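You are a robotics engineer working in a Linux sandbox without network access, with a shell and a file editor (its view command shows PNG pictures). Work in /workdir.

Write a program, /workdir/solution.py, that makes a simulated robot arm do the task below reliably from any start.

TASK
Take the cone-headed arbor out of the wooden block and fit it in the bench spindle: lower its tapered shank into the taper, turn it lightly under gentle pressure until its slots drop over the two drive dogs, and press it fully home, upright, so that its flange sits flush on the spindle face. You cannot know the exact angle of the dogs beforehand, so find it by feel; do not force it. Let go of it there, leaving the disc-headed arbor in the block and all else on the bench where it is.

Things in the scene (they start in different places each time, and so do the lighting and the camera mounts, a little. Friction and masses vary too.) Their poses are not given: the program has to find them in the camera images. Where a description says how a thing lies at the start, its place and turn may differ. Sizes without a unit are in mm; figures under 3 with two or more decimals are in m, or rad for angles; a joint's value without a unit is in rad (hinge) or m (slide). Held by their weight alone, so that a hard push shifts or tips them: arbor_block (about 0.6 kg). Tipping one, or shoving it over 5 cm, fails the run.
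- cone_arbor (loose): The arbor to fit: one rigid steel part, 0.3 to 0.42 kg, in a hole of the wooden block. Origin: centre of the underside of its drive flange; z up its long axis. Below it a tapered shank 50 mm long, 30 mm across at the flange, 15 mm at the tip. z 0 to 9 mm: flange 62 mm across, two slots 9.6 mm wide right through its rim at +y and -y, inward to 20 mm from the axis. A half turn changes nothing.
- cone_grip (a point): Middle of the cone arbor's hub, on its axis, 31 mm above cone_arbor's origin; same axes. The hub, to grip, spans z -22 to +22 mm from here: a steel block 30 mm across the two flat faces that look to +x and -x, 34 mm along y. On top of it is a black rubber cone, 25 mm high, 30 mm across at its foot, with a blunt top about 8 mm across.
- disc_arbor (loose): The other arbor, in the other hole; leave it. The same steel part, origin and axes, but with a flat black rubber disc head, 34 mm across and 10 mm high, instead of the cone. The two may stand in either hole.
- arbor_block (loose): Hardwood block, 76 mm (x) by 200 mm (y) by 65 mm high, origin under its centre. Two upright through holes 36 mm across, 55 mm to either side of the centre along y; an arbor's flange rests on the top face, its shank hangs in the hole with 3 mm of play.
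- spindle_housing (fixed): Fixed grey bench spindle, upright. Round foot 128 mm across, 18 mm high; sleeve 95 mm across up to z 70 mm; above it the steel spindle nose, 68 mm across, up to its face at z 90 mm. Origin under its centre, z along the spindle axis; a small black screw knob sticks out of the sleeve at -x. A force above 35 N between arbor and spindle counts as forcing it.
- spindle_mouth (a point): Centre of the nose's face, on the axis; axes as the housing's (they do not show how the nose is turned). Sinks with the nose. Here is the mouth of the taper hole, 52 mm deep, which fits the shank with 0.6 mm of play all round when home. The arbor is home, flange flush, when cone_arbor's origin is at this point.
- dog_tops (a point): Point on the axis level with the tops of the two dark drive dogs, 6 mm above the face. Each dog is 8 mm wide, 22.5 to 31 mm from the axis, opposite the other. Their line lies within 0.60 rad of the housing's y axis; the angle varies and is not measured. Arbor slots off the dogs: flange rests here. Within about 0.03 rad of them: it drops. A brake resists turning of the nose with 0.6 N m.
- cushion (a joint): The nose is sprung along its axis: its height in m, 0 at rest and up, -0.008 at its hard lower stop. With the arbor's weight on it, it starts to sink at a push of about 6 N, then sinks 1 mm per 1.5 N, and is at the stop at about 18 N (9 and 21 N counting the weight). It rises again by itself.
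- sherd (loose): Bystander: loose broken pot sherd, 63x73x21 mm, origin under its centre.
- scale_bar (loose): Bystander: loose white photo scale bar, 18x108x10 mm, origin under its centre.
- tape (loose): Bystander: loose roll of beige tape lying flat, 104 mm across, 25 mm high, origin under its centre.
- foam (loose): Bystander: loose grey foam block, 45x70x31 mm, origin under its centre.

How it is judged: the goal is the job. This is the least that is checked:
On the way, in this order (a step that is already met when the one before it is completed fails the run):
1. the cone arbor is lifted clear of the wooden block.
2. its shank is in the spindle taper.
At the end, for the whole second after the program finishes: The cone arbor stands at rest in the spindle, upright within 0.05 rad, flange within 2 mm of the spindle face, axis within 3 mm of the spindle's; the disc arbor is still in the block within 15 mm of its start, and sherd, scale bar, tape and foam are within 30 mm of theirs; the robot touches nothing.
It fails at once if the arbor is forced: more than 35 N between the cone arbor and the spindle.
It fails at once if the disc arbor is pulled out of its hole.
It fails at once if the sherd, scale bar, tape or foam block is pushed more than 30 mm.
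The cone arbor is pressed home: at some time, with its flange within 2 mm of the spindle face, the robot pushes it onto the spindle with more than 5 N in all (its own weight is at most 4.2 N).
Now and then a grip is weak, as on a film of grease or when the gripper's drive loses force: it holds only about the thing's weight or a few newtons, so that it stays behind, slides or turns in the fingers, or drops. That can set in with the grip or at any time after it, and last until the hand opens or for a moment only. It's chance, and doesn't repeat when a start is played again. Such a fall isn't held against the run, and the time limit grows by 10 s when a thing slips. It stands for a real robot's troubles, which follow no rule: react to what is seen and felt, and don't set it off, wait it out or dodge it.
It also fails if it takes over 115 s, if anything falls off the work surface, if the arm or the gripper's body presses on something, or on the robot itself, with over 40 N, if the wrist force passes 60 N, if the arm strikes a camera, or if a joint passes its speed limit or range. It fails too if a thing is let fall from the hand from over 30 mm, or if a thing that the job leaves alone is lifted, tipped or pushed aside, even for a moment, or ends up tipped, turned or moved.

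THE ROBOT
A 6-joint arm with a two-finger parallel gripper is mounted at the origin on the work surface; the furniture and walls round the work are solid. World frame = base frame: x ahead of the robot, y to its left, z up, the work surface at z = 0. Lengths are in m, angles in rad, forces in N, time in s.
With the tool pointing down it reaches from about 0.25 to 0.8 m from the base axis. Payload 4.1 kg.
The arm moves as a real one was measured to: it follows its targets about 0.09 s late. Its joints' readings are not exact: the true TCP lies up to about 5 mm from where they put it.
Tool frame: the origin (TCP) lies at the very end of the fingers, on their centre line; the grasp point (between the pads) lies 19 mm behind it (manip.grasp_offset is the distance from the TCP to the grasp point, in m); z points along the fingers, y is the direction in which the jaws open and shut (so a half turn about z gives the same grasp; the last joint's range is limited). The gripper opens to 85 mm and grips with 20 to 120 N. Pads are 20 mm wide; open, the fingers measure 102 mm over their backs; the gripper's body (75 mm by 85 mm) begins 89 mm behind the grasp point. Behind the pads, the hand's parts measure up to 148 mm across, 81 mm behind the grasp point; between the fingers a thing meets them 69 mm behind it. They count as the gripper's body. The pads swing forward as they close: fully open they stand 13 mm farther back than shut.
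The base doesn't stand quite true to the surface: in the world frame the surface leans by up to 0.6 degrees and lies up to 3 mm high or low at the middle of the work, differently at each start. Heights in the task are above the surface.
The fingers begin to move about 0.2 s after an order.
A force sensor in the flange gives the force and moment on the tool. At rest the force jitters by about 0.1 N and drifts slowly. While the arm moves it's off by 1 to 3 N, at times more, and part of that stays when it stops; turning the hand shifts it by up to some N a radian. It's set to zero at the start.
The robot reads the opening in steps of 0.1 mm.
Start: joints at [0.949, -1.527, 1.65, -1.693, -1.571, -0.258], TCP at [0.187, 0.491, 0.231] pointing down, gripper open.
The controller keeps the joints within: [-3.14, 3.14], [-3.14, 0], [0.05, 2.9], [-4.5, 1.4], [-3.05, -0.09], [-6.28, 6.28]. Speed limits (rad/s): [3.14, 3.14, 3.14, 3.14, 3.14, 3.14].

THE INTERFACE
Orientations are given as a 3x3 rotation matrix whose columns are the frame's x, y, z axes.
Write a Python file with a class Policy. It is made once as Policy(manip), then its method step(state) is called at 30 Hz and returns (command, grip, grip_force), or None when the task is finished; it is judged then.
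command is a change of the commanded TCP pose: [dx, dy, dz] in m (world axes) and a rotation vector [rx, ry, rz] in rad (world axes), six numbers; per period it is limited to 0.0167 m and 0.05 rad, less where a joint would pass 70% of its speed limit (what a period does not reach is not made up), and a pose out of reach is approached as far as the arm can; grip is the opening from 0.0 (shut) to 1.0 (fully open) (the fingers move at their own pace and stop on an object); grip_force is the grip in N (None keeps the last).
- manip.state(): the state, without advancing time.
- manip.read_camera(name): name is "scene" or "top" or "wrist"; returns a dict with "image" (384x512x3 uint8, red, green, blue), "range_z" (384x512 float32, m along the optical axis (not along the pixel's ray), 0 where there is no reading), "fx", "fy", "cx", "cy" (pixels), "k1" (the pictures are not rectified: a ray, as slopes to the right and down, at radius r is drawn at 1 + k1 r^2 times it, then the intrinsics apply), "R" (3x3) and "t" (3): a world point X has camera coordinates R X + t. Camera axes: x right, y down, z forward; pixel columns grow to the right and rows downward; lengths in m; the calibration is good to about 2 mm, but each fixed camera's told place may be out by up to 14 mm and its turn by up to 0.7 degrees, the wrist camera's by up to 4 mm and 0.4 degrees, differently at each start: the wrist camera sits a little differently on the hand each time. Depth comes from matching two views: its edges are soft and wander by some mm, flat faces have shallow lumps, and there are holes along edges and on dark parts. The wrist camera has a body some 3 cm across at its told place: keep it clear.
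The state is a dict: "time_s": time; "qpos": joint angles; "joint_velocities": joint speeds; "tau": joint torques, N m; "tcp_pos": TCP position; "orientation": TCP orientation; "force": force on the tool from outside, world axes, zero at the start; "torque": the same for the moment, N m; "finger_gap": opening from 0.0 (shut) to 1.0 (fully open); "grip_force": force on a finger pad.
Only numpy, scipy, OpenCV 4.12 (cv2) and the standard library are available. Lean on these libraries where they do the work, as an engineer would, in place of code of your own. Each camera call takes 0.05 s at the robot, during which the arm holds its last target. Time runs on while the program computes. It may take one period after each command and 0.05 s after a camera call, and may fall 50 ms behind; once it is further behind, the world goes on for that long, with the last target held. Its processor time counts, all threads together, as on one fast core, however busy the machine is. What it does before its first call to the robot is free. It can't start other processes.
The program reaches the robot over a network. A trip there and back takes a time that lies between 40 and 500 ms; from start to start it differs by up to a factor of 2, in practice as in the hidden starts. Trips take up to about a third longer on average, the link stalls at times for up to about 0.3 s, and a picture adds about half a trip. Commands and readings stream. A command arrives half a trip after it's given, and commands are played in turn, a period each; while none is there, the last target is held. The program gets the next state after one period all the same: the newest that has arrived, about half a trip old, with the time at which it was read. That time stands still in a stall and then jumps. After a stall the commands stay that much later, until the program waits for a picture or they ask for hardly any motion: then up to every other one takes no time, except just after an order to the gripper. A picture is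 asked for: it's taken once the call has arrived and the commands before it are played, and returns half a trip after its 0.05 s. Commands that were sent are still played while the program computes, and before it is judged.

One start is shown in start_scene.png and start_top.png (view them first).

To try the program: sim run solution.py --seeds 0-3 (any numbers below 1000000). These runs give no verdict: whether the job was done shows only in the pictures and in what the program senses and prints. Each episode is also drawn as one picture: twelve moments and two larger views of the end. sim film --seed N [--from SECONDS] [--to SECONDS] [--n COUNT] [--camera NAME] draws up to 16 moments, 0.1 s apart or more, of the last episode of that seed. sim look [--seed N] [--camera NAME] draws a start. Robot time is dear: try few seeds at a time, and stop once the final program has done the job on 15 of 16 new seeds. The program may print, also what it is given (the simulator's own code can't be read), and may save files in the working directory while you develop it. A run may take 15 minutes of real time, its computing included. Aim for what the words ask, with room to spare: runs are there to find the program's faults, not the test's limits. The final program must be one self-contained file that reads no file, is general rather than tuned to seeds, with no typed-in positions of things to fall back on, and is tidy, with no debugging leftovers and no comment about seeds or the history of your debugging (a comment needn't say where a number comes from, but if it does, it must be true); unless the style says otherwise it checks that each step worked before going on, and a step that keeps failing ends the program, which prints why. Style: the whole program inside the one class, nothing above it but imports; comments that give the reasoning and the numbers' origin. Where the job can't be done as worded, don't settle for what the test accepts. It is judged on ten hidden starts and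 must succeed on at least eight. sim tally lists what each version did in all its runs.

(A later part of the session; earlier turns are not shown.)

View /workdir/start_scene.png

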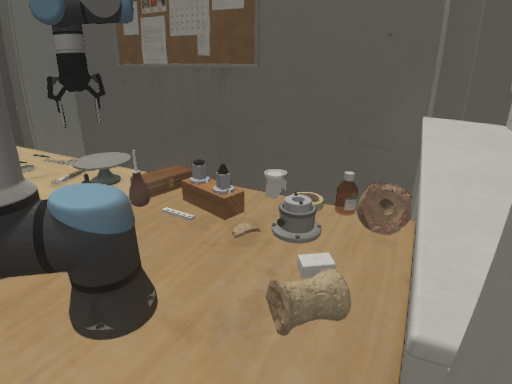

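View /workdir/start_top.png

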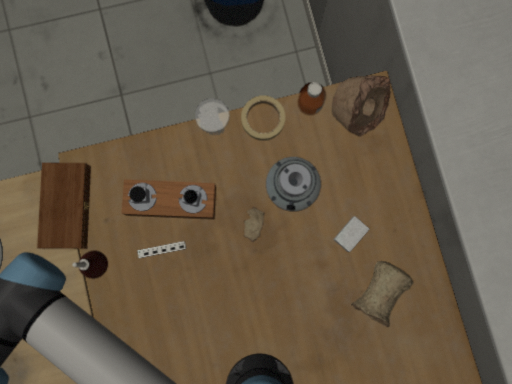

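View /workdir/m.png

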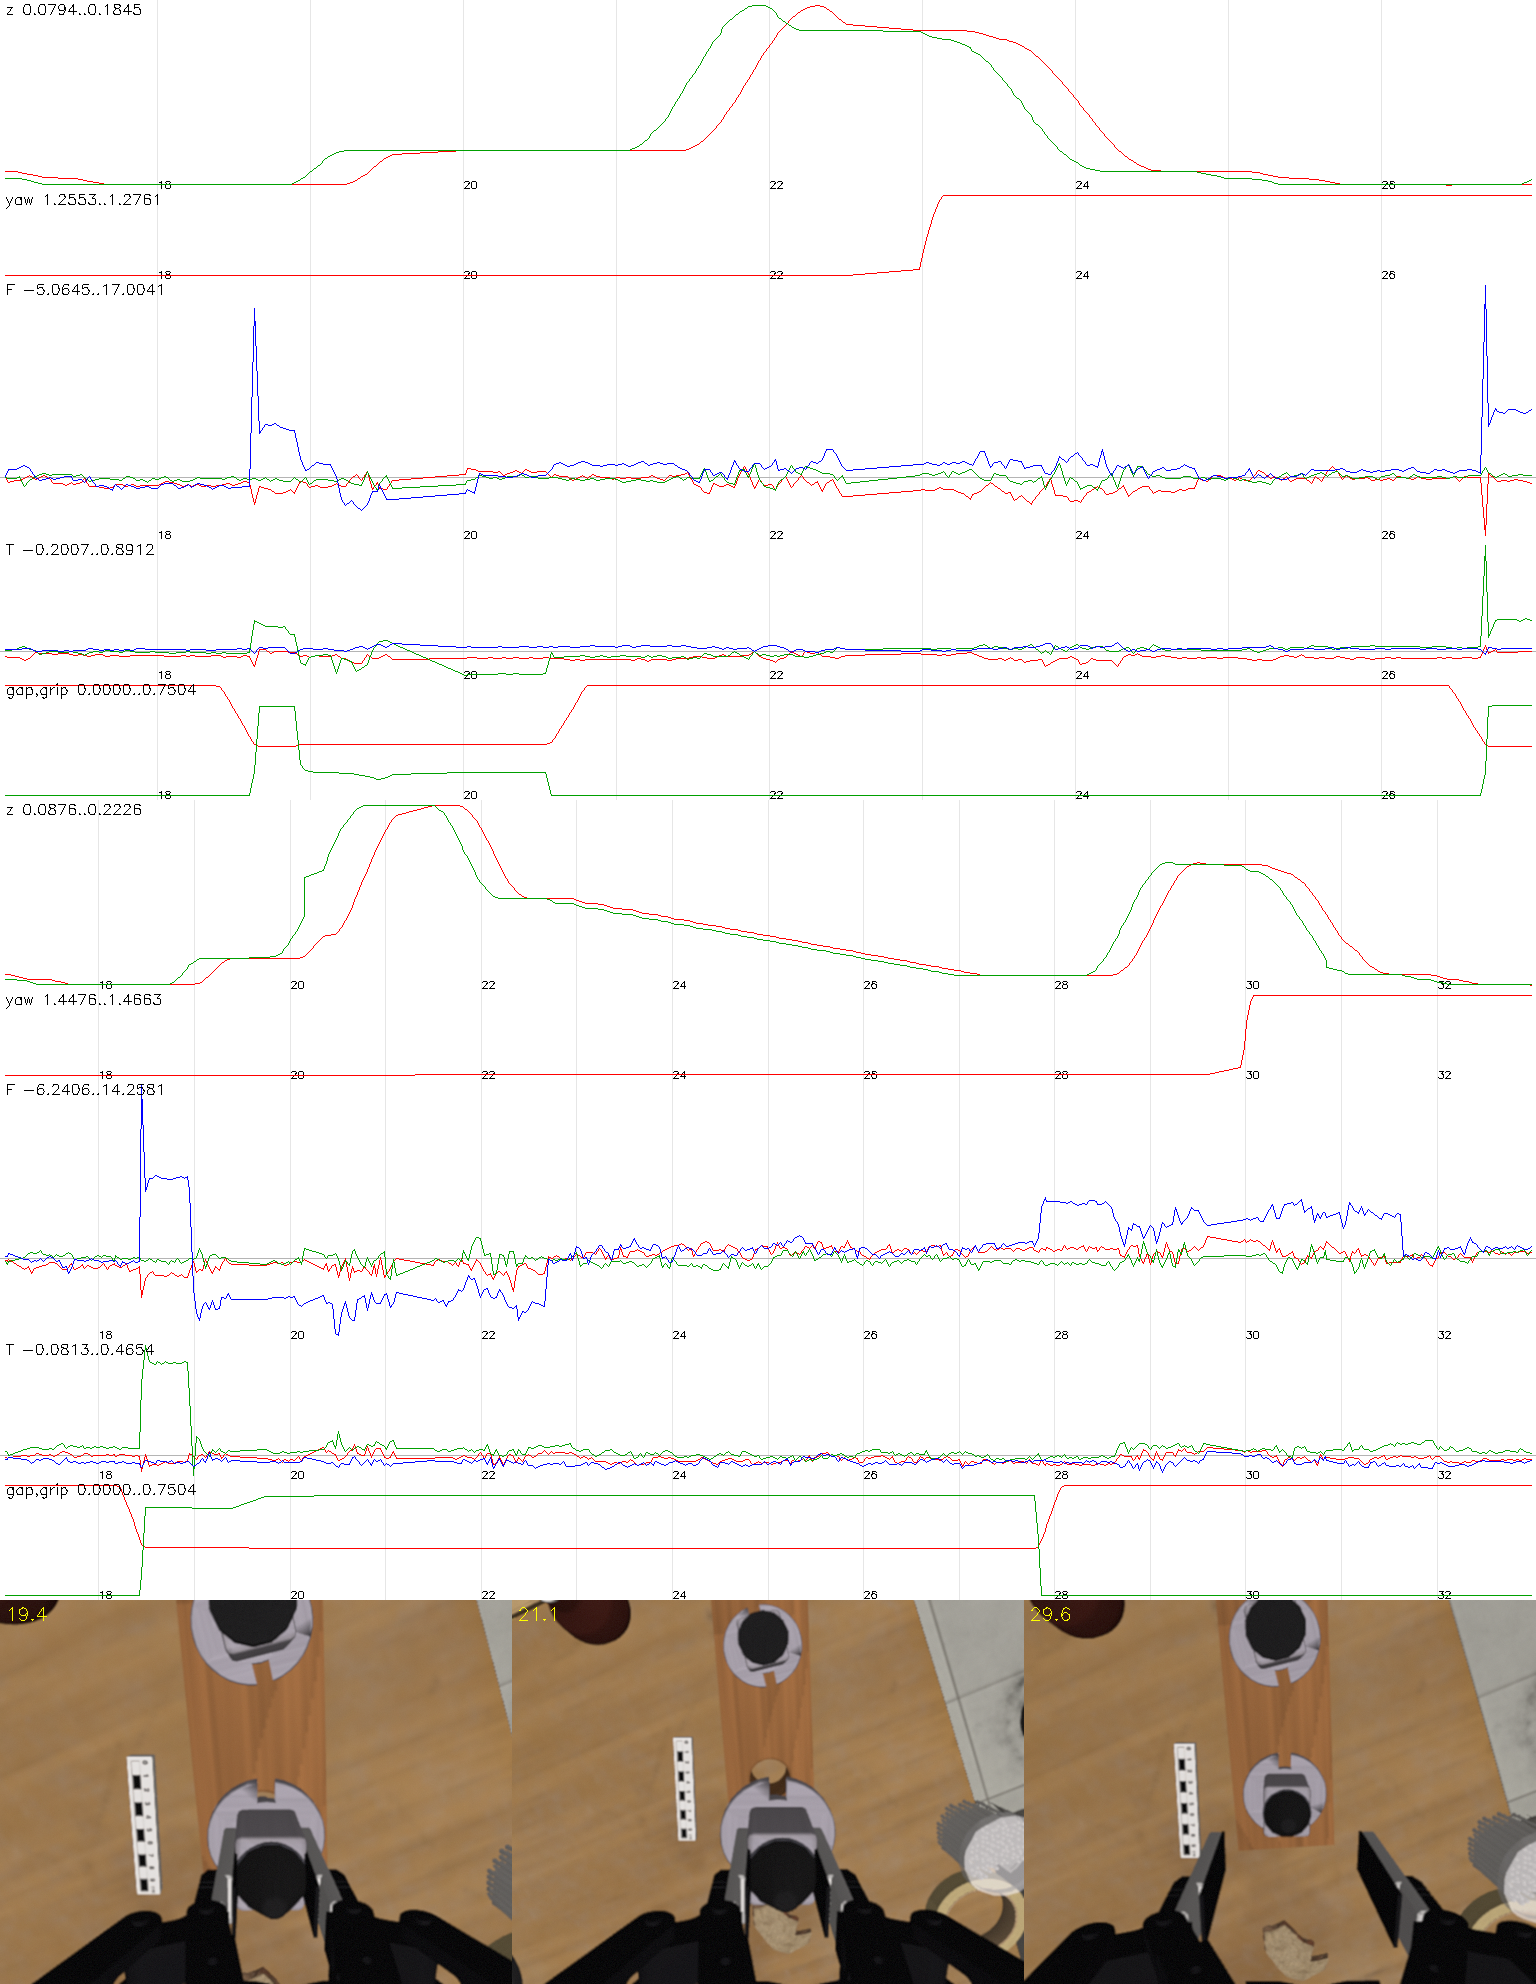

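```bash
cd /workdir; cat > src.py <<'E'
import cv2
import numpy as np
from scipy import ndimage, optimize, spatial
from scipy.spatial.transform import Rotation


class Policy:
    """Takes the cone-headed arbor from the block and seats it in the bench spindle.

    The top camera finds spindle and block roughly; the wrist camera, calibrated on the spindle,
    finds them to a fraction of a millimetre; the dogs and the seat are found by force. After any
    slip the arbor is set down in the nearest hole, looked at and gripped afresh.

    The job is a generator that yields one command per period. Poses are 4x4 matrices; lengths
    are in m unless a comment says mm.
    """

    DT = 1 / 30
    Z = np.array([0.0, 0.0, 1.0])
    QUARTER = np.array([[0.0, -1, 0, 0], [1, 0, 0, 0], [0, 0, 1, 0], [0, 0, 0, 1]])  # quarter turn about z

    # From the task: heights of the spindle face and the block, and of the dogs above the face.
    FACE, BLOCK, DOGS = 0.090, 0.065, 0.006
    # From the task: the nose sinks from 9 N on (arbor's weight included), by 1 mm per 1.5 N.
    PRELOAD, SPRING = 9.0, 1500.0
    # Finger ends above the arbor's origin: 6 mm clear of the flange, as the camera may be 4 mm out.
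    GRIP_HEIGHT = 0.015
    SQUEEZE = 60.0  # N, mid-range and some 15 times the arbor's weight
    OPEN = 0.7  # 60 mm, 13 mm or more clear of either side of the hub
    # Flange above the mouth in transit: the tip clears the dogs even if the whole hub slides out.
    CARRY = 0.110
    # The camera only hints at the dogs, so the flange is set on them this far (rad) short of the
    # hint, well outside the 0.03 rad at which it drops, and the rest is left to feel.
    RUN_UP = 0.15
    CELL = 0.003  # of the top camera's height map; a pixel covers about 2.3 mm

    def __init__(self, manip):
        cv2.setNumThreads(1)  # processor time counts over all threads
        self.manip = manip
        self.job = None
        self.grip = 1.0
        self.rays = {}
        self.mount_fix = np.eye(4)  # true wrist camera in the frame of the told one
        self.held = None  # arbor in the tool frame
        self.forces = []
        self.tare = np.zeros(3)
        self.moved_at = 0.0

    def step(self, state):
        self.state = state
        self.forces = self.forces[-5:] + [np.array(state["force"])]
        if self.job is None:
            self.hand = self.home = self.felt_hand()  # self.hand follows the commanded pose
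            self.yaw = np.arctan2(self.hand[1, 0], self.hand[0, 0])
            self.job = self.work()
        try:
            command = next(self.job, None)
        except RuntimeError as reason:
            print(f"Gave up: {reason}.")
            return None
        return None if command is None else (command, self.grip, self.SQUEEZE)

    def say(self, text):
        print(f"{self.state['time_s']:5.1f} s: {text}")

    # ------------------------------------------------------------------ the job

    def work(self):
        spindle_xy, heads = self.survey()
        yield from self.measure_lag()
        yield from self.measure_spindle(spindle_xy)
        arbor = yield from self.find_cone(heads)
        for _ in range(6):
            pressed = False
            if not self.stands_in(arbor, self.mouth) and not self.stands_in(arbor, self.hole):
                yield from self.rescue(arbor)
            elif (yield from self.grasp(arbor)):
                if self.stands_in(arbor, self.mouth):
                    yield from self.move(self.shifted(self.hand, 0.003 * self.up), speed=0.02)  # hang free
                    pressed = yield from self.seat()
                elif (yield from self.lift()) and (yield from self.insert(self.run_up_yaw())):
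                    pressed = yield from self.seat()
            yield from self.let_go()
            arbor = yield from self.find_again()
            # Fingers sliding down the hub can feel like the arbor going home: the camera decides.
            gap = (arbor[:3, 3] - self.mouth) @ self.up
            if pressed and self.stands_in(arbor, self.mouth) and abs(gap) < 0.0015:
                off_axis = np.linalg.norm(np.cross(arbor[:3, 3] - self.mouth, self.up))
                self.say(f"arbor seen home, {gap * 1000:.1f} mm above the face, {off_axis * 1000:.1f} mm off axis")
                return
            self.say("not seated yet; gripping afresh")
        raise RuntimeError("the arbor is not home after six grips")

    def measure_lag(self):
        """Times how long after the last command of a small lift the arm is read to have arrived."""
        yield from self.move(self.shifted(self.hand, 0.02 * self.Z))
        self.lag = 0.05
        while np.linalg.norm(self.state["tcp_pos"] - self.hand[:3, 3]) > 0.0002:
            if self.lag > 3:
                raise RuntimeError("the arm does not follow its commands")
            self.lag += self.DT
            yield np.zeros(6)

    def measure_spindle(self, xy):
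        """Finds mouth and axis of the spindle, and the wrist camera's mounting error.

        Between two views half a turn apart that error changes sign, so their mean is free of it.
        They are taken 20 mm from where the hand will work, so the arm's own error cancels too.
        """
        yield from self.move(self.pointing(np.r_[xy, 0.22], self.Z, -np.pi / 2), yaw=-np.pi / 2)
        mouth = self.see_spindle((yield from self.look()), xy)[0]
        views = []
        for yaw in (-np.pi / 2, np.pi / 2):
            yield from self.move(self.pointing(mouth + 0.035 * self.Z, self.Z, yaw), yaw=yaw)
            camera = yield from self.look()
            views.append(self.see_spindle(camera, mouth[:2]))
        (mouth1, up1, dogs1), (mouth2, up2, dogs2) = views
        if np.linalg.norm(mouth1 - mouth2) > 0.018:  # more than twice the worst mounting error
            raise RuntimeError("the two views of the spindle disagree")
        self.mouth = (mouth1 + mouth2) / 2
        self.up = self.unit(up1 + up2)
        self.dogs = np.angle(np.exp(2j * dogs1) + np.exp(2j * dogs2)) / 2  # mean of two lines
        turn = self.swing(up2, self.up)
        true_pose = self.pose(turn, self.mouth - turn @ mouth2) @ camera["pose"]
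        self.mount_fix = np.linalg.inv(camera["pose"]) @ true_pose
        self.camera_on_hand = np.linalg.inv(self.hand) @ true_pose
        self.top_shift = self.mouth - np.r_[xy, self.FACE]  # from the top camera's map to the world

    def find_cone(self, heads):
        """Tells the arbors apart by height (cone 143 mm, disc 128 mm) and returns the cone's pose."""
        heads = heads + self.top_shift[:2]
        line = heads[1] - heads[0]
        yaw = np.arctan2(line[1], line[0]) % np.pi
        middle = heads.mean(0) - 0.03 * np.array([np.cos(yaw), np.sin(yaw)])  # the camera is off-centre
        yield from self.move(self.at_height(self.hand, 0.20))
        yield from self.move(self.pointing(np.r_[middle, 0.22], self.Z, yaw), yaw=yaw)
        points = self.cloud((yield from self.look()))
        plane = self.fit_surface(points)
        height = self.height_above(points, plane)
        tops = []
        for xy in heads:
            head = (np.linalg.norm(points[:, :2] - xy, axis=1) < 0.04) & (height > 0.112) & (height < 0.16)
            if head.sum() < 100:
                raise RuntimeError("an arbor's head is not where the top camera put it")
            tops.append((np.percentile(height[head], 96), points[head, :2].mean(0)))
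        (disc_top, _), (cone_top, xy) = sorted(tops, key=lambda top: top[0])
        if cone_top - disc_top < 0.005:
            raise RuntimeError("the cone cannot be told from the disc")
        arbor = yield from self.look_in(np.r_[xy, xy @ plane[:2] + plane[2] + self.BLOCK])
        if arbor is None:
            raise RuntimeError("the cone arbor cannot be made out in the block")
        self.hole = arbor[:3, 3]
        return arbor

    def look_in(self, seat):
        """Returns the pose of an arbor standing at the seat (hole or mouth), or None."""
        view = seat + 0.105 * self.Z  # 20 mm above the cone of an arbor that rests on the dogs
        if self.hand[2, 3] < view[2] - 0.01 or np.linalg.norm(self.hand[:2, 3] - seat[:2]) > 0.02:
            yield from self.move(self.at_height(self.hand, max(self.hand[2, 3], view[2], 0.20)))
        yaw = np.clip(self.yaw, 0.0, np.pi)
        yield from self.move(self.pointing(view, self.Z, yaw), yaw=yaw)
        camera = yield from self.look()
        points = self.cloud(camera)
        up = self.unit(np.r_[-self.fit_surface(points)[:2], 1])
        x, y, z = (points - seat).T
        points = points[(np.hypot(x, y) < 0.042) & (z > 0.005) & (z < 0.092)]
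        guesses = [self.pose(self.turn(angle * self.Z), seat + rise * self.Z)
                   for angle in np.arange(0, np.pi, 0.15) for rise in (0, self.DOGS)]
        arbor = self.fit_arbor(points, guesses)
        if arbor is None or not self.stands_in(arbor, seat):
            return None
        if arbor[:3, 2] @ up > np.cos(0.06):  # it stands flat; the bench gives the truer axis
            arbor = self.aligned(arbor, up)
        if self.stands_in(arbor, self.mouth):  # steel on steel shows no outline
            return arbor
        # In depth the hub is so nearly square that the fit may be a quarter turn out; the slots tell.
        traces = [self.trace_flange(camera, points, pose) for pose in (arbor, arbor @ self.QUARTER)]
        return max([(0.3, arbor)] + traces, key=lambda trace: trace[0])[1]

    def stands_in(self, arbor, seat):
        return np.linalg.norm(arbor[:3, 3] - seat) < 0.014 and arbor[:3, 2] @ self.up > np.cos(0.15)

    def find_again(self):
        """Looks for the arbor in the spindle and in its hole, nearest first, then on the whole bench."""
        for seat in sorted((self.mouth, self.hole), key=lambda p: np.linalg.norm(p[:2] - self.hand[:2, 3])):
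            arbor = yield from self.look_in(seat)
            if arbor is not None:
                return arbor
        return (yield from self.find_fallen())

    def grasp(self, arbor):
        """Grips a standing arbor from above on the flats of its hub."""
        yaw = np.arctan2(arbor[1, 1], arbor[0, 1])
        yaw += np.pi * round((np.clip(self.yaw, 0.8, 2.3) - yaw) / np.pi)  # mid-range of the last joint
        axis = arbor[:3, 2]
        goal = self.pointing(arbor[:3, 3] + self.GRIP_HEIGHT * axis, axis, yaw)
        return (yield from self.close_on(arbor, goal))

    def close_on(self, arbor, goal):
        """Comes in along the fingers, the last 5 mm by feel, and closes; says if it has the hub."""
        way = goal[:3, 2]
        self.grip = self.OPEN
        yield from self.move(self.shifted(goal, -0.085 * way))
        yield from self.move(self.shifted(goal, -0.005 * way), speed=0.12)
        yield from self.zero_force()
        yield from self.creep(way, 0.005, 0.02, 0.002, lambda: np.linalg.norm(self.force()) > 6)
        if np.linalg.norm(self.force()) > 6:  # touched: leave room for the pads to swing forward
            yield from self.move(self.shifted(self.hand, -0.006 * way))
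        self.held = np.linalg.inv(self.hand) @ arbor
        self.grip = 0.0
        yield from self.wait_for_fingers()
        width = self.state["finger_gap"] * 0.085 + 0.0024  # the 30 mm hub was measured to read 27.6 mm
        self.note('width', width)
        if (width > 0.032) == (abs(self.held[1, 0]) > 0.7):  # not the pair of faces that was expected
            self.held = self.held @ self.QUARTER
        return 0.027 < width < 0.037

    def holding(self):
        return self.state["finger_gap"] > 0.05  # empty fingers shut

    def check_grip(self):
        """Measures the arbor in the hand, updates self.held and says whether the grip is firm."""
        camera = yield from self.look()
        camera["pose"] = self.camera_on_hand
        points = self.cloud(camera)
        x, y, z = points.T
        finger = (abs(y) > 0.013) & (abs(x) < 0.014) & (z < 0.002)
        points = points[(abs(x) < 0.07) & (abs(y) < 0.034) & (z > -0.06) & (z < 0.075) & ~finger]
        pads = -self.manip.grasp_offset * self.Z
        guesses = [self.about(pads, [0, tip, 0]) @ self.shifted(self.held, -slide * self.held[:3, 2])
                   for tip in (0, -0.12, 0.12, -0.25, 0.25, -0.45, 0.45) for slide in np.arange(-0.009, 0.06, 0.003)]
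        seen = self.fit_arbor(points, guesses) if self.holding() else None
        if seen is None:
            self.say("the arbor is not to be seen in the hand")
            return False
        # Soft depth edges lean the fit of a squarely held arbor by a measured 0.023 rad.
        seen = self.about(self.apply(seen, 0.025 * self.Z), [0, 0.023, 0]) @ seen
        slid = np.linalg.norm(seen[:3, 3] - self.held[:3, 3])
        tipped = np.linalg.norm(seen[:3, 2] - self.held[:3, 2])
        self.note('grip', slid, tipped, seen[:3, 3], seen[:3, 2], seen[:3, 1])
        # A firm grip repeats within 1 mm and 0.005 rad.
        if slid > 0.0025 or tipped > 0.025 or self.state["grip_force"] < self.SQUEEZE / 2:
            self.say(f"arbor shifted {slid * 1000:.0f} mm and {tipped:.2f} rad in a grip of "
                     f"{self.state['grip_force']:.0f} N")
            self.held = seen
            return False
        sharpness, traced = self.trace_flange(camera, points, self.aligned(seen, self.held[:3, 2]))
        if sharpness > 0.7:  # reached against wood, not against the grey spindle
            self.held = traced
        return True

    def lift(self):
        """Draws the arbor straight out of the block; if it slips, puts it back and returns False."""
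        start, axis = self.hand, (self.hand @ self.held)[:3, 2]
        for rise, speed in ((0.02, 0.08), (self.FACE + self.CARRY - self.BLOCK, 0.18)):
            yield from self.move(self.shifted(start, rise * axis), speed=speed)
            if not (yield from self.check_grip()):
                yield from self.put_back(axis)
                return False
        return True

    def put_back(self, axis):
        """Lowers a slipping arbor into its hole in stages, measuring it anew on the way."""
        for stage in (0.065, 0.035, 0.008):  # the first has the tip above the block, for righting it
            arbor = self.aligned(self.hand @ self.held, axis)
            if self.holding() and (arbor[:3, 3] - self.hole) @ axis > stage + 0.005:
                goal = self.pose(arbor[:3, :3], self.hole + stage * axis)
                yield from self.move(goal @ np.linalg.inv(self.held), speed=0.12)
                if stage == 0.035:
                    yield from self.check_grip()
        height = ((self.hand @ self.held)[:3, 3] - self.hole) @ axis
        if self.holding() and height > 0.003:
            yield from self.zero_force()
            yield from self.creep(-axis, height - 0.002, 0.02, 0.002, lambda: self.force() @ axis > 5)

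    def run_up_yaw(self):
        """Direction of the slots for setting down: of the two that serve, the one nearer the present."""
        arbor = self.hand @ self.held
        yaw = self.dogs - self.RUN_UP
        return yaw + np.pi * round((np.arctan2(arbor[1, 1], arbor[0, 1]) - yaw) / np.pi)

    def over_spindle(self, height, yaw, held):
        """Hand pose that has the arbor on the spindle's axis, its slots towards yaw."""
        rotation = self.swing(self.Z, self.up) @ self.turn((yaw - np.pi / 2) * self.Z)
        return self.pose(rotation, self.mouth + height * self.up) @ np.linalg.inv(held)

    def insert(self, yaw):
        """Lowers the shank into the taper until the flange is 3 mm above the dogs.

        Returns False if the arbor has dropped, or is in the taper but needs a new grip.
        """
        for _ in range(3):
            yield from self.move(self.over_spindle(self.CARRY, yaw, self.held), speed=0.35)
            firm = yield from self.check_grip()
            if not self.holding():
                return False
            yield from self.move(self.over_spindle(0.060, yaw, self.held), speed=0.12)  # tip 10 mm up
            yield from self.zero_force()
            # A lead of 7 mm is within the cushion's 8 mm, so no contact can pass 21 N.
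            free = yield from self.lower(self.flange_height() - self.DOGS - 0.003, 0.03, 0.007, 5.0)
            if not self.holding():
                return False
            if free and self.flange_height() < self.DOGS + 0.004:
                return firm
            yield from self.check_grip()
            if not self.holding() or self.flange_height() < 0.020:  # the taper will hold it
                return False
            yield from self.move(self.shifted(self.hand, (self.CARRY - self.flange_height()) * self.up), speed=0.1)
        raise RuntimeError("the shank does not go into the taper")

    def flange_height(self):
        return ((self.felt_hand() @ self.held)[:3, 3] - self.mouth) @ self.up

    def lower(self, depth, speed, lead, push):
        """Goes down by depth or until the push is met, giving way sideways; False if it binds."""
        goal = self.hand[:3, 3] @ self.up - depth

        def rubs(limit):  # friction under the flange was measured at up to 0.3 of the push
            return np.linalg.norm(self.side_force()) > limit + 0.3 * max(self.push(), 0)

        for _ in range(14):
            left = self.hand[:3, 3] @ self.up - goal
            if rubs(3):
                self.note('side', self.force(), self.flange_height())
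                side = self.side_force()  # the arm was measured to give about 1 mm to 6 N sideways
                yield from self.move(self.shifted(self.hand, side / max(6000, np.linalg.norm(side) / 0.0015)))
                yield from self.settle()
            elif self.push() > push or left < 0.0001:
                return True
            else:
                yield from self.creep(-self.up, left, speed, lead, lambda: self.push() > push or rubs(4))
        return False

    def press(self, force):
        """Presses with a little over the force; returns the flange's height at first touch, or None."""
        free = yield from self.lower(self.flange_height() + 0.012, 0.008, 0.002, force)
        if not free or self.push() < force - 0.5:
            return None
        self.note('press', self.flange_height(), self.flange_height() + (self.push() - self.PRELOAD) / self.SPRING, self.force())
        return self.flange_height() + (self.push() - self.PRELOAD) / self.SPRING

    def seat(self):
        """From hanging free in the taper: onto the dogs, turn until it drops, press home."""
        def at(height):
            return touch is not None and abs(touch - height) < 0.002

        yield from self.zero_force()
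        touch = yield from self.press(self.PRELOAD + 0.5)  # the nose just sinks, ready to spring up
        if (at(self.DOGS) and (yield from self.feel_for_dogs())) or at(0):
            touch = yield from self.press(13.0)  # far above the 5 N asked for, short of the stop at 21 N
        if at(0):
            self.say(f"pressed with {self.push():.0f} N")
            yield from self.wait(0.3)
        if self.push() > self.PRELOAD:  # let the nose up, so that it does not throw the arbor
            yield from self.move(self.shifted(self.hand, (self.push() - 6) / self.SPRING * self.up), speed=0.015)
        return at(0)

    def feel_for_dogs(self):
        """Turns the arbor on the dogs until they spring into the slots and the push falls away."""
        loaded, start, arbor = self.push(), self.hand, self.hand @ self.held
        hint = (self.dogs - np.arctan2(arbor[1, 1], arbor[0, 1]) + np.pi / 2) % np.pi - np.pi / 2
        angle = 0.0
        for beyond in (0.12, -0.12, -0.4, 0.4):  # to and fro past the hint, then wider
            goal = hint + beyond * np.copysign(1, hint)
            way = np.sign(goal - angle)
            deadline = self.state["time_s"] + 3 + abs(goal - angle) / min(0.05, 0.02 / self.lag)
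            while self.state["time_s"] < deadline:
                felt = Rotation.from_matrix(self.felt_hand()[:3, :3] @ start[:3, :3].T).as_rotvec() @ self.up
                if self.push() < loaded / 2:
                    self.say(f"push of {loaded:.0f} N fell away after a turn of {felt:.2f} rad")
                    # It drops on entering the window of +-0.03 rad: go on towards the middle.
                    yield from self.move(self.about(arbor[:3, 3], (felt + 0.02 * way) * self.up) @ start, spin=0.1)
                    yield from self.settle()
                    return True
                if way * (goal - felt) < 0.005:
                    break
                # Never more than half the window ahead of what is felt, so the dogs are not driven.
                if way * (angle - felt) < 0.03:
                    angle += way * min(0.07 * self.DT, way * (goal - angle))
                yield from self.send(self.about(arbor[:3, 3], angle * self.up) @ start)
        return False

    def let_go(self):
        self.grip = self.OPEN
        yield from self.wait_for_fingers()
        yield from self.move(self.shifted(self.hand, -0.085 * self.hand[:3, 2]), speed=0.15)

    # ------------------------------------------------------------------ a fallen arbor

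    def find_fallen(self):
        """Finds the arbor as the largest thing that is new on the bench, and maps what is around it."""
        self.say("the arbor has fallen; searching the bench")
        yield from self.move(self.at_height(self.hand, 0.25))
        yield from self.move(self.at_height(self.home, 0.25), yaw=np.pi / 2)  # out of the top camera's way
        yield from self.wait(0.25)
        scene = self.top_view()
        before = self.first_relief.copy()
        cells = np.moveaxis(np.indices(before.shape), 0, -1)
        emptied = np.linalg.norm(cells - self.cell_of(self.hole - self.top_shift), axis=-1) * self.CELL < 0.04
        before[emptied] = np.minimum(before[emptied], self.BLOCK)
        before = cv2.dilate(np.maximum(before, 0), np.ones((5, 5)))  # edges wander by some mm
        relief = self.relief(scene)
        risen = np.where(relief < 0.18, relief - before, 0)
        labels, count = ndimage.label(risen > 0.012)
        volumes = ndimage.sum(risen, labels, np.arange(1, count + 1)) * self.CELL ** 2
        if count == 0 or volumes.max() < 15e-6:  # a sixth of the arbor's volume
            raise RuntimeError("the fallen arbor is nowhere to be seen")
        cell = np.array(ndimage.center_of_mass(labels == volumes.argmax() + 1))
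        xy = self.corner + (cell + 0.5) * self.CELL + self.top_shift[:2]

        yield from self.move(self.pointing(np.r_[xy - [0, 0.03], 0.22], self.Z, np.pi / 2))
        points = self.cloud((yield from self.look()))
        self.bench = self.fit_surface(points)
        height = self.height_above(points, self.bench)
        near = (np.linalg.norm(points[:, :2] - xy, axis=1) < 0.12) & (height > 0.005) & (height < 0.18)
        points, height = points[near], height[near]
        was = ndimage.map_coordinates(before, self.cell_of(points - self.top_shift).T, order=0, mode="nearest")
        new = points[(height > was + 0.004) & (np.linalg.norm(points[:, :2] - xy, axis=1) < 0.09)]
        if len(new) < 500:
            raise RuntimeError("the fallen arbor is not where the top camera put it")
        # It rests on its rim with the cone 20 degrees down or 25 up, or leans on something.
        rotations = [Rotation.from_euler("ZYZ", [heading, lean, roll], degrees=True).as_matrix()
                     for heading in range(0, 360, 15) for lean in (110, 90, 65, 35, 10) for roll in (0, 45, 90, 135)]
        middle = new.mean(0) - 0.012 * self.Z  # only the upper side is seen
        arbor = self.fit_arbor(new, [self.pose(r, middle - 0.015 * r[:, 2]) for r in rotations], gates=(9, 4, 2), tries=8)
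        if arbor is None:
            raise RuntimeError("the pose of the fallen arbor cannot be made out")
        arbor = self.fit_arbor(new, [arbor @ self.pose(self.turn(roll * self.Z), 0)
                                     for roll in np.arange(4) * np.pi / 4], tries=4)
        if arbor is None:
            raise RuntimeError("the fallen arbor's hub cannot be made out")

        # Obstacles: the wrist camera's points nearby, the top camera's elsewhere, less the robot.
        scene = scene[scene[:, 2] > 0.012] + self.top_shift
        out = self.unit(self.home[:2, 3])
        along = np.clip(scene[:, :2] @ out, 0, np.linalg.norm(self.home[:2, 3]))
        robot = (np.linalg.norm(scene[:, :2] - np.outer(along, out), axis=1) < 0.25) & (scene[:, 2] > 0.18)
        keep = ~robot & (np.linalg.norm(scene[:, :2] - xy, axis=1) > 0.09) & (np.hypot(*scene[:, :2].T) > 0.2)
        others = points[self.arbor_distance(self.apply(np.linalg.inv(arbor), points)) > 7]
        self.obstacles = spatial.cKDTree(np.r_[scene[keep][::3], others[::3]])
        return arbor

    def rescue(self, arbor):
        """Picks a fallen arbor up with the hand aslant, rights it and lowers it into the taper."""
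        goal, yaw = self.plan_rescue(arbor)
        yield from self.move(self.at_height(self.shifted(goal, -0.085 * goal[:3, 2]), 0.24), speed=0.2, spin=0.8)
        if not (yield from self.close_on(arbor, goal)):
            return
        yield from self.move(self.shifted(self.hand, 0.012 * self.Z), speed=0.05)
        yield from self.check_grip()  # the closing jaws shift it a little
        if not self.holding() or self.state["grip_force"] < self.SQUEEZE / 2:
            return
        yield from self.move(self.at_height(self.hand, 0.24), speed=0.15)
        yield from self.move(self.over_spindle(self.CARRY, yaw, self.held), speed=0.2, spin=0.8)
        yield from self.insert(yaw)

    def plan_rescue(self, arbor):
        """Returns the least slanted grasp of the hub, and a heading at the spindle, with a clear path."""
        for slant in np.radians([0, 20, 30, 40, 50, 60, 70, 80, 90]):  # between fingers and arbor
            for side, flip, depth in ((s, f, d) for d in (0.015, 0.009, 0.003) for s in range(4) for f in (0, np.pi)):
                rotation = self.turn(side * np.pi / 2 * self.Z) @ self.turn([0, slant, 0]) @ self.pointing(0, self.Z, flip)[:3, :3]
                on_hub = self.pose(rotation, 0.034 * self.Z + depth * rotation[:, 2])
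                goal = arbor @ on_hub
                if goal[2, 2] > -np.cos(np.radians(53)):  # flatter, and the wrist is down among the clutter
                    continue
                before = self.shifted(goal, -0.085 * goal[:3, 2])
                path = [self.hand, self.at_height(before, 0.24), before, goal, self.at_height(goal, 0.24)]
                room, joints = self.room_on(path, self.state["qpos"])
                if room < 0:
                    continue
                options = []
                for yaw in np.arange(12) * np.pi / 6:
                    above, down = (self.over_spindle(h, yaw, np.linalg.inv(on_hub)) for h in (self.CARRY, self.DOGS))
                    onward = [path[-1], above, down, self.shifted(down, -0.085 * down[:3, 2])]
                    options.append((self.room_on(onward, joints)[0], yaw))
                self.note('plan', np.degrees(slant), side, flip, depth, room, np.array(options)[:, 0])
                if max(options)[0] > 0:
                    return goal, max(options)[1]
        raise RuntimeError("there is no clear way to pick up the fallen arbor")

    def room_on(self, path, joints):
        """Least clearance (negative: none) on moves through the poses, and the joints at their end."""
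        # The hand as balls (x, y, z, radius in mm), after the task's measures plus 3 mm or more.
        balls = [(x, y, z, r) for x, half, z, r in ((6, 33, -6, 10), (-6, 33, -6, 10), (0, 33, -25, 15),
                                                    (0, 40, -62, 24), (0, 52, -100, 28)) for y in (half, -half)]
        balls = np.array(balls + [(0, 0, -135, 58), (0, 0, -190, 58)]) / 1000
        balls = np.r_[balls, [np.r_[self.camera_on_hand[:3, 3], 0.04]]]
        radii = np.r_[balls[:, 3], np.full(5, 0.075)]
        # The controller's ranges, narrowed to stay clear of them and of the singular poses.
        low, high = [-3.0, -3.0, 0.4, -4.3, -2.85, -6.0], [3.0, -0.15, 2.65, 1.2, -0.3, 6.0]
        room = 1.0
        for start, end in zip(path, path[1:]):
            yaw = self.yaw_of(start)
            for share in np.linspace(0.125, 1, 8):
                hand = self.between(start, yaw, end, self.yaw_of(end, yaw), share)
                joints, links = self.solve_arm(hand, joints)
                if links is None or np.any(joints < low) or np.any(joints > high):
                    return -1.0, joints
                forearm = np.linspace(links[1], links[2], 9)
                centres = np.r_[self.apply(hand, balls[:, :3]), forearm[[4, 6]], links[2:5]]
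                free = np.minimum(self.obstacles.query(centres)[0], self.height_above(centres, self.bench)) - radii
                own = min(spatial.distance.cdist(centres[len(balls) - 3:len(balls)], forearm).min() - 0.10,
                          np.hypot(*links[2:5, :2].T).min() - 0.22)  # hand from forearm, wrist from base
                if min(free.min(), own) < 0:
                    return -1.0, joints
                room = min(room, free[6:].min(), own)  # the fingers are always close; rank by the rest
        return room, joints

    def solve_arm(self, hand, joints):
        """Newton's method on the UR5e's DH table, which matches this arm's readings within 1 mm."""
        table = ((0.1625, 0, 1), (0, -0.425, 0), (0, -0.3922, 0), (0.1333, 0, 1), (0.0997, 0, -1), (0.308, 0, 0))
        for _ in range(8):
            frames = [np.diag([-1.0, -1, 1, 1])]
            for angle, (d, a, twist) in zip(joints, table):
                c, s, flat = np.cos(angle), np.sin(angle), 1 - abs(twist)
                frames.append(frames[-1] @ [[c, -s * flat, s * twist, a * c], [s, c * flat, -c * twist, a * s],
                                            [0, twist, flat, d], [0, 0, 0, 1]])
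            frames = np.array(frames)
            error = self.difference(hand, frames[6] @ self.QUARTER.T)
            if abs(error).max() < 0.002:
                return joints, frames[1:, :3, 3]
            axes = frames[:6, :3, 2]
            jacobian = np.c_[np.cross(axes, frames[6, :3, 3] - frames[:6, :3, 3]), axes].T
            joints = joints + np.clip(np.linalg.lstsq(jacobian, error, rcond=None)[0], -0.5, 0.5)
        return joints, None

    # ------------------------------------------------------------------ motion and force

    def send(self, hand):
        command = self.difference(hand, self.hand)
        self.hand, self.yaw, self.moved_at = hand, self.yaw_of(hand), self.state["time_s"]
        yield command

    def wait(self, seconds):
        for _ in range(round(seconds / self.DT)):
            yield np.zeros(6)

    def move(self, goal, speed=0.3, spin=1.3, yaw=None):
        """Smooth straight move; speed and spin are peaks, and the acceleration stays under 1.3 m/s2."""
        start, start_yaw = self.hand, self.yaw
        yaw = self.yaw_of(goal) if yaw is None else yaw
        turn = abs(yaw - start_yaw) + np.linalg.norm(goal[:3, 2] - start[:3, 2])
        way = np.linalg.norm(goal[:3, 3] - start[:3, 3])
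        seconds = max(np.pi / 2 * max(way / speed, turn / spin), np.sqrt(4 * way), np.sqrt(turn))
        count = int(np.ceil(seconds / self.DT))
        for i in range(1, count + 1):
            yield from self.send(self.between(start, start_yaw, goal, yaw, (1 - np.cos(np.pi * i / count)) / 2))

    def creep(self, way, distance, speed, lead, stop):
        """Guarded move. The command is never more than lead ahead of the newest reading, which
        bounds the overshoot however slow the link is."""
        start, felt_start, sent = self.hand, np.array(self.state["tcp_pos"]), 0.0
        deadline = self.state["time_s"] + 3 + 2 * distance / min(speed, lead / self.lag)
        while sent < distance and not stop() and self.state["time_s"] < deadline:
            felt = (self.state["tcp_pos"] - felt_start) @ way
            sent = max(sent, min(sent + speed * self.DT, felt + lead, distance))
            yield from self.send(self.shifted(start, sent * way))
        yield from self.settle()

    def settle(self):
        """Waits for a reading from after the last move. Under load the arm stops up to 1 mm short."""
        for _ in range(90):
            if (self.state["time_s"] > self.moved_at + self.lag + 0.05
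                    and np.linalg.norm(self.state["tcp_pos"] - self.hand[:3, 3]) < 0.003
                    and np.abs(self.state["joint_velocities"]).max() < 0.01):
                return
            yield np.zeros(6)
        raise RuntimeError("the arm does not come to rest at its target")

    def wait_for_fingers(self):
        """Waits until the fingers have moved and stood for 0.2 s, or for 3 s at most."""
        first, gaps = self.state["finger_gap"], []
        for _ in range(90):
            yield np.zeros(6)
            now, gap = self.state["time_s"], self.state["finger_gap"]
            gaps.append((now, gap))
            since = min(time for time, earlier in gaps if abs(earlier - gap) < 0.003)
            if now - since > 0.2 and (abs(gap - first) > 0.05 or abs(gap - self.grip) < 0.03):
                return

    def felt_hand(self):
        return self.pose(Rotation.from_matrix(self.state["orientation"]).as_matrix(), self.state["tcp_pos"])

    def zero_force(self):
        """The sensor shifts with every move and turn, so it is zeroed just before each contact."""
        yield from self.settle()
        yield from self.wait(0.15)
        self.tare = np.mean(self.forces, axis=0)

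    def force(self):
        return np.mean(self.forces[-2:], axis=0) - self.tare

    def push(self):
        return self.force() @ self.up

    def side_force(self):
        return self.force() - self.push() * self.up

    # ------------------------------------------------------------------ vision

    def picture(self, name):
        camera = dict(self.manip.read_camera(name), name=name)
        camera["pose"] = np.linalg.inv(self.pose(camera["R"], camera["t"]))
        if name == "wrist":
            camera["pose"] = camera["pose"] @ self.mount_fix
        return camera

    def look(self):
        yield from self.wait(0.25)  # the picture waits for the commands, but the arm trails them by 0.09 s
        camera = self.picture("wrist")
        yield np.zeros(6)  # fetches a fresh state
        return camera

    def cloud(self, camera):
        depth = camera["range_z"]
        if camera["name"] not in self.rays:
            pixels = np.indices(depth.shape)[::-1].reshape(2, -1).T.astype(np.float32)
            matrix = np.array([[camera["fx"], 0, camera["cx"]], [0, camera["fy"], camera["cy"]], [0, 0, 1]])
            slopes = cv2.undistortPoints(pixels[:, None], matrix, np.array([camera["k1"], 0, 0, 0]))[:, 0]
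            self.rays[camera["name"]] = np.c_[slopes, np.ones(len(slopes))]
        depth = depth.ravel()
        return self.apply(camera["pose"], self.rays[camera["name"]][depth > 0] * depth[depth > 0, None])

    def sample(self, camera, image, points):
        """The image's values where the points are drawn."""
        local = self.apply(np.linalg.inv(camera["pose"]), points.reshape(-1, 3))
        slopes = local[:, :2] / local[:, 2:]
        slopes *= 1 + camera["k1"] * (slopes ** 2).sum(1, keepdims=True)
        rows, columns = slopes[:, 1] * camera["fy"] + camera["cy"], slopes[:, 0] * camera["fx"] + camera["cx"]
        return ndimage.map_coordinates(image, [rows, columns], order=1, mode="nearest").reshape(points.shape[:-1])

    def fit_surface(self, points, gates=(0.02, 0.008, 0.004, 0.002)):
        """The work surface as z = a x + b y + c, fitted to ever closer points."""
        points, plane = points[::11], np.zeros(3)
        for gate in gates:
            on = points[abs(self.height_above(points, plane)) < gate]
            if len(on) < 200:
                raise RuntimeError("the work surface is not in view")
            plane = np.linalg.lstsq(np.c_[on[:, :2], np.ones(len(on))], on[:, 2], rcond=None)[0]
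        return plane

    @staticmethod
    def height_above(points, plane):
        return points[:, 2] - points[:, :2] @ plane[:2] - plane[2]

    def top_view(self):
        """The top camera's points within the arm's reach, with z measured from the surface."""
        points = self.cloud(self.picture("top"))
        points = points[(np.hypot(points[:, 0], points[:, 1]) < 0.9) & (points[:, 2] > -0.05)]
        points[:, 2] = self.height_above(points, self.fit_surface(points, (0.04, 0.02, 0.01, 0.006, 0.005)))
        return points

    def cell_of(self, points):
        return (points[..., :2] - self.corner) / self.CELL - 0.5

    def relief(self, points):
        """Height map of all below 0.25 m, with single gaps filled; -1 where nothing was seen."""
        points = points[points[:, 2] < 0.25]
        cells = np.clip(np.round(self.cell_of(points)).astype(int), 0, self.map_size - 1)
        relief = np.full(self.map_size, -1, np.float32)
        np.maximum.at(relief, tuple(cells.T), points[:, 2].astype(np.float32))
        return np.where(relief < -0.5, cv2.dilate(relief, np.ones((3, 3))), relief)

    def survey(self):
        """Rough places, from the top camera, of the spindle and of the two arbors' heads."""
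        points = self.top_view()
        self.corner = points[:, :2].min(0)
        self.map_size = (np.ptp(points[:, :2], axis=0) / self.CELL).astype(int) + 1
        relief = self.first_relief = self.relief(points)

        # The spindle is four rings, each of its own height: hole, face, sleeve and foot.
        radius = np.hypot(*np.mgrid[-21:22, -21:22]) * self.CELL
        match = 0
        for inner, outer, low, high in ((0, 0.009, -2, 0.078), (0.019, 0.031, 0.080, 0.102),
                                        (0.037, 0.045, 0.058, 0.082), (0.053, 0.062, 0.008, 0.030)):
            ring = ((radius >= inner) & (radius < outer)).astype(np.float32)
            match += cv2.filter2D(((relief > low) & (relief < high)).astype(np.float32), -1, ring / ring.sum()) / 4
        self.note('match', float(match.max()))
        if match.max() < 0.6:  # the spindle scores about 0.9, other things up to 0.5
            raise RuntimeError("the top camera shows no spindle")
        spindle = self.corner + (np.array(np.unravel_index(match.argmax(), match.shape)) + 0.5) * self.CELL

        # The arbors are two small tall blobs 110 mm apart on a strip as high and wide as the block.
        tall = cv2.morphologyEx(((relief > 0.097) & (relief < 0.17)).astype(np.uint8), cv2.MORPH_CLOSE, np.ones((3, 3)))
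        _, _, stats, centres = cv2.connectedComponentsWithStats(tall)
        heads = [self.corner + (centre[::-1] + 0.5) * self.CELL
                 for centre, area in zip(centres, stats[:, cv2.CC_STAT_AREA]) if 20 < area < 300]
        x, y = np.mgrid[-0.06:0.06:21j, -0.09:0.09:31j].reshape(2, -1)
        wood, beside = (abs(x) < 0.031) & (np.hypot(x, abs(y) - 0.055) > 0.028), abs(x) > 0.05
        best, pair = 0.65, None
        for i, a in enumerate(heads):
            for b in heads[:i]:
                if abs(np.linalg.norm(a - b) - 0.110) > 0.018:
                    continue
                along = self.unit(a - b)
                spots = (a + b) / 2 + np.outer(y, along) + np.outer(x, [along[1], -along[0]])
                level = ndimage.map_coordinates(relief, self.cell_of(spots).T, order=0, cval=-1)
                score = (np.mean(abs(level[wood] - self.BLOCK) < 0.016) + np.mean(level[beside] < 0.04)) / 2
                if score > best:
                    best, pair = score, np.array([a, b])
        if pair is None:
            raise RuntimeError("the top camera shows no block with two arbors")
        return spindle, pair

    def see_spindle(self, camera, xy):
        """Returns the spindle's mouth, its axis and the rough direction of its dogs."""
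        points = self.cloud(camera)
        plane = self.fit_surface(points)
        points = points[np.linalg.norm(points[:, :2] - xy, axis=1) < 0.07]
        height = self.height_above(points, plane)
        face = points[abs(height - self.FACE) < 0.002]
        if len(face) < 1000:
            raise RuntimeError("the wrist camera shows no spindle face")
        centre = np.median(face, axis=0)

        # Edges are soft in depth, so the mouth is the circle (x, y, radius in mm) that is darkest inside.
        grey = self.shades(camera["image"].mean(2))
        angles = np.linspace(0, 2 * np.pi, 72, endpoint=False)
        out = np.c_[np.cos(angles), np.sin(angles), 0 * angles]

        def misfit(circle):
            rim = centre + (np.r_[circle[:2], 0] + out * circle[2]) / 1000
            inside, outside = self.sample(camera, grey, np.array([rim - 0.0007 * out, rim + 0.0007 * out]))
            return -np.mean(np.tanh(3 * (outside - inside)))

        fit = self.descend(misfit, min((np.array([i, j, 15.8]) for i in range(-6, 7) for j in range(-6, 7)), key=misfit))
        self.note('mouth', fit.x, fit.fun)
        if fit.fun > -0.15 or abs(fit.x[2] - 15.8) > 1:
            raise RuntimeError("the mouth of the taper cannot be made out")
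        mouth = centre + np.r_[fit.x[:2], 0] / 1000
        around = (points - mouth) @ [1, 1j, 0]
        dogs = around[(abs(abs(around) - 0.027) < 0.005) & (abs(height - self.FACE - self.DOGS) < 0.003)]
        if len(dogs) < 20:
            raise RuntimeError("the wrist camera shows no drive dogs")
        return mouth, self.unit(np.r_[-plane[:2], 1]), np.angle(np.sum(dogs ** 2)) / 2

    @staticmethod
    def shades(channel):
        """Log brightness, in which a step does not depend on the lighting."""
        return cv2.GaussianBlur(np.log(channel.astype(np.float32) + 5), (0, 0), 0.7)

    @staticmethod
    def descend(misfit, guess):
        simplex = guess + np.r_[np.zeros((1, 3)), 0.6 * np.eye(3)]
        return optimize.minimize(misfit, guess, method="Nelder-Mead",
                                 options={"initial_simplex": simplex, "xatol": 0.02, "fatol": 0.001})

    @staticmethod
    def arbor_distance(points):
        """Signed distance in mm from the cone arbor as the task describes it, for points in its frame."""
        x, y, z = points.T * 1000
        r, x, y = np.hypot(x, y), abs(x), abs(y)
        flange = np.maximum.reduce([r - 31, abs(z - 4.5) - 4.5, np.minimum(4.8 - x, y - 20)])
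        hub = np.maximum.reduce([x - 15, y - 17, z - 53, 4 - z])
        cone = np.maximum.reduce([(r - 15 + 0.44 * (z - 53)) * 0.915, r - 15, z - 78, 45 - z])
        shank = np.maximum.reduce([r - 15 - 0.15 * z, z - 4, -50 - z])
        return np.minimum.reduce([flange, hub, cone, shank])

    def fit_arbor(self, points, guesses, gates=(4, 2), tries=3):
        """Fits that model to the points from the best guesses (gates in mm); None if it is not there."""
        if len(points) < 500:
            return None
        few = points[::len(points) // 400]

        def support(pose, cloud, gate):
            distance = self.arbor_distance(self.apply(np.linalg.inv(pose), cloud))
            return np.clip(1 - (distance / gate) ** 2, 0, 1).sum()

        def refine(pose, cloud, gates):
            for gate in gates:
                local = self.apply(np.linalg.inv(pose), cloud)
                local = local[abs(self.arbor_distance(local)) < 2 * gate]
                if len(local) < 20:
                    break
                # Unknowns in mm: a shift, and a turn as it shows at the rim.
                fit = optimize.least_squares(
                    lambda v: self.arbor_distance((local - v[:3] / 1000) @ self.turn(v[3:] / 30)),
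                    np.zeros(6), loss="cauchy", f_scale=gate / 3, max_nfev=10, ftol=1e-4)
                pose = pose @ self.pose(self.turn(fit.x[3:] / 30), fit.x[:3] / 1000)
            return pose

        starts = sorted(guesses, key=lambda pose: -support(pose, few, gates[0]))[:tries]
        best = max((refine(pose, few, gates) for pose in starts), key=lambda pose: support(pose, few, 1.5))
        best = refine(best, points[::max(1, len(points) // 2000)], (1.5,))
        self.note('fit', len(points), support(best, points, 1.5), best[:3, 3], best[:3, 2], np.arctan2(best[1, 1], best[0, 1]))
        return best if support(best, points, 1.5) > 1200 else None  # a standing arbor gives about 3800

    def trace_flange(self, camera, points, arbor):
        """Slides and turns the pose until the flange's outline lies on edges in the picture.

        Returns how sharp those edges are (0 to 1) and the pose. Steel is much bluer than wood.
        """
        x, y, z = self.apply(np.linalg.inv(arbor), points).T * 1000
        top = (np.hypot(x, y) < 28) & ((abs(x) > 19) | ((abs(y) > 21) & (abs(x) > 8))) & (abs(z - 9) < 3)
        if top.sum() < 50:
            return 0, arbor
        arbor = self.shifted(arbor, (np.median(z[top]) - 9) / 1000 * arbor[:3, 2])
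        # A quarter of the outline, as x, y (mm) and outward normal: rim, slot side, slot bottom.
        quarter = ([(31 * np.cos(a), 31 * np.sin(a), np.cos(a), np.sin(a)) for a in np.linspace(0, 1.35, 20)]
                   + [(4.8, y, -1, 0) for y in np.linspace(22, 29, 6)] + [(x, 20, 0, 1) for x in (1, 2.5)])
        outline = np.vstack([np.multiply(quarter, [i, j, i, j]) for i in (1, -1) for j in (1, -1)])
        edge = np.c_[outline[:, :2], np.full(len(outline), 9)] / 1000
        out = np.c_[outline[:, 2:], np.zeros(len(outline))]
        inner = self.apply(arbor, edge - 0.002 * out)
        depth = self.apply(np.linalg.inv(camera["pose"]), inner)[:, 2]
        seen = abs(self.sample(camera, cv2.medianBlur(camera["range_z"], 3), inner) - depth) < 0.004
        if seen.sum() < 15:
            return 0, arbor
        sides = np.array([edge[seen] - 0.0007 * out[seen], edge[seen] + 0.0007 * out[seen]])
        blue = self.shades(camera["image"][..., 2])

        def moved(v):
            return arbor @ self.pose(self.turn(v[2] / 25 * self.Z), np.r_[v[:2], 0] / 1000)

        def misfit(v):
            inside, outside = self.sample(camera, blue, self.apply(moved(v), sides))
            return -np.mean(np.tanh(2 * (inside - outside)))

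        fit = self.descend(misfit, np.zeros(3))
        self.note('trace', seen.sum(), fit.x, fit.fun)
        return (-fit.fun, moved(fit.x)) if abs(fit.x).max() < 2.5 else (0, arbor)

    # ------------------------------------------------------------------ geometry

    @staticmethod
    def unit(vector):
        return vector / np.linalg.norm(vector)

    @staticmethod
    def turn(rotvec):
        return Rotation.from_rotvec(rotvec).as_matrix()

    def swing(self, a, b):
        """The shortest turn that takes unit vector a to b."""
        normal = np.cross(a, b)
        return self.turn(normal / np.sinc(np.arctan2(np.linalg.norm(normal), a @ b) / np.pi))

    @staticmethod
    def pose(rotation, position):
        pose = np.eye(4)
        pose[:3, :3], pose[:3, 3] = rotation, position
        return pose

    @staticmethod
    def apply(pose, points):
        return points @ pose[:3, :3].T + pose[:3, 3]

    @staticmethod
    def difference(goal, start):
        return np.r_[goal[:3, 3] - start[:3, 3], Rotation.from_matrix(goal[:3, :3] @ start[:3, :3].T).as_rotvec()]

    def about(self, point, rotvec):
        turn = self.turn(rotvec)
        return self.pose(turn, point - turn @ point)

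    def shifted(self, pose, shift):
        return self.pose(pose[:3, :3], pose[:3, 3] + shift)

    def at_height(self, pose, z):
        return self.pose(pose[:3, :3], np.r_[pose[:2, 3], z])

    def aligned(self, arbor, axis):
        """Rights the pose about its hub, the part that a fit places best."""
        hub = arbor[:3, 3] + 0.025 * arbor[:3, 2]
        return self.pose(self.swing(arbor[:3, 2], axis) @ arbor[:3, :3], hub - 0.025 * axis)

    def pointing(self, position, up, yaw):
        """Hand pose with the fingers against up and the tool's x axis (the camera's side) towards yaw."""
        c, s = np.cos(yaw), np.sin(yaw)
        return self.pose(self.swing(self.Z, up) @ np.array([[c, s, 0], [s, -c, 0], [0, 0, -1]]), position)

    def yaw_of(self, hand, near=None):
        """That yaw of a hand pose, counted on from near (the present yaw unless given)."""
        near = self.yaw if near is None else near
        x = self.swing(-hand[:3, 2], self.Z) @ hand[:3, 0]
        return near + (np.arctan2(x[1], x[0]) - near + np.pi) % (2 * np.pi) - np.pi

    def between(self, start, start_yaw, end, end_yaw, share):
        mix = start + share * (end - start)
        return self.pointing(mix[:3, 3], self.unit(-mix[:3, 2]), start_yaw + share * (end_yaw - start_yaw))
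E
cat > build.sh <<'E'
grep -v 'self\.note(' src.py > solution.py
cat src.py devtail.py > dev.py
cat dev.py - > devdrop.py <<'F'


_Dev = Policy
class Policy(_Dev):
    """Test only: lay the arbor on the bench and let it topple, once."""
    done = False
    def insert(self, yaw):
        if self.done:
            return (yield from super().insert(yaw))
        self.done = True
        rng = np.random.default_rng(int(abs(self.mouth[0])*1e5))
        rel = cv2.dilate(self.first_relief, np.ones((3,3)))
        dist = ndimage.distance_transform_edt((rel < 0.012) & (rel > -0.5)) * self.CELL
        for _ in range(3000):
            xy = (self.hole + rng.uniform(0.2,0.9)*(self.mouth-self.hole))[:2] + rng.normal(0,0.06,2)
            if dist[tuple(np.round(self.cell_of(xy-self.top_shift[:2])).astype(int))] > 0.06: break
        a = rng.uniform(0, 2*np.pi)
        arbor = self.hand @ self.held
        R = self.turn(0.3*np.array([np.cos(a),np.sin(a),0])) @ arbor[:3,:3]
        z = self.mouth[2]-self.FACE
        yield from self.move(self.pose(R, np.r_[xy, arbor[2,3]]) @ np.linalg.inv(self.held))
        yield from self.move(self.pose(R, np.r_[xy, z+0.05+0.012]) @ np.linalg.inv(self.held), speed=0.15)
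        yield from self.settle()
        self.grip = 1.0
        yield from self.wait(0.25)
        yield from self.move(self.shifted(self.hand, 0.12*self.Z))
        self.grip = self.OPEN
        return False
F
E
sh build.sh; python3 - <<'E'
import pickle,numpy as np,sys
sys.path.insert(0,'/workdir')
from solution import Policy
p=Policy(None); L=pickle.load(open('/workdir/d/run_0.03673.pkl','rb'))['log']
for i in (0,200,420): print(p.solve_arm(p.pointing(L[i,1:4],p.Z,L[i,7] if i!=200 else -0.736),L[i,19:25]+.2)[0]-L[i,19:25])
E
sim run devdrop.py --seeds 8-9
```

```text
[ 1.36159874e-03  5.85673577e-04 -4.95630285e-04 -1.82989326e-04
  6.36485878e-06  1.36416881e-03]
[ 1.36797086e-03  6.31530007e-04 -6.83035936e-04  5.28071857e-05
  1.37720411e-06  1.20514901e-03]
[ 0.00471403  0.00491704 -0.00737747  0.0083057  -0.00544709  0.00469202]
seed 8: ran (52.51 s, 0.88 s of it while the program computed)
  peaks (forces smoothed over 0.04 s; joint_speed as a share of its limit): {'wrist_N': 7.62, 'joint_speed': 0.41}
  printed:
    0.0 match 0.9012
    19.5 width 0.0299
    20.6 grip 0.0099 0.0035 [-0.0004  0.0001  0.0249] [-0.0014 -0.0032 -1.    ] [-1.     -0.001   0.0015]
     20.6 s: arbor shifted 10 mm and 0.00 rad in a grip of 67 N
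     25.4 s: not seated yet; gripping afresh
    29.6 width 0.0299
    30.7 grip 0.0004 0.002 [-0.0004 -0.      0.0149] [-0.0001 -0.002  -1.    ] [ 0.9998  0.0178 -0.0001]
    32.5 grip 0.0005 0.0047 [-0.0004  0.0001  0.015 ] [ 0.0011 -0.0046 -1.    ] [0.9997 0.0257 0.001 ]
     42.5 s: the arbor has fallen; searching the bench
     50.5 s: not seated yet; gripping afresh
    Gave up: there is no clear way to pick up the fallen arbor.
    d/run_0.01811.pkl
seed 9: ran (52.53 s, 0.66 s of it while the program computed)
  peaks (forces smoothed over 0.04 s; joint_speed as a share of its limit): {'wrist_N': 11.4, 'joint_speed': 0.41}
  printed:
    0.0 match 0.9124
    21.4 width 0.0391
     24.2 s: not seated yet; gripping afresh
    29.5 width 0.0299
    30.6 grip 0.0004 0.0017 [-0.0002 -0.0001  0.0153] [-0.0017 -0.0001 -1.    ] [ 0.9996  0.0296 -0.0017]
    32.3 grip 0.0004 0.0026 [-0.0003 -0.0001  0.0153] [ 0.0001 -0.0026 -1.    ] [1.     0.0093 0.0001]
     42.2 s: the arbor has fallen; searching the bench
     50.8 s: not seated yet; gripping afresh
    Gave up: there is no clear way to pick up the fallen arbor.
    d/run_0.03880.pkl
seed 8 drawn, picture: /workdir/pics/film_17_8.png
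seed 9 drawn, picture: /workdir/pics/film_17_9.png
2 run
```

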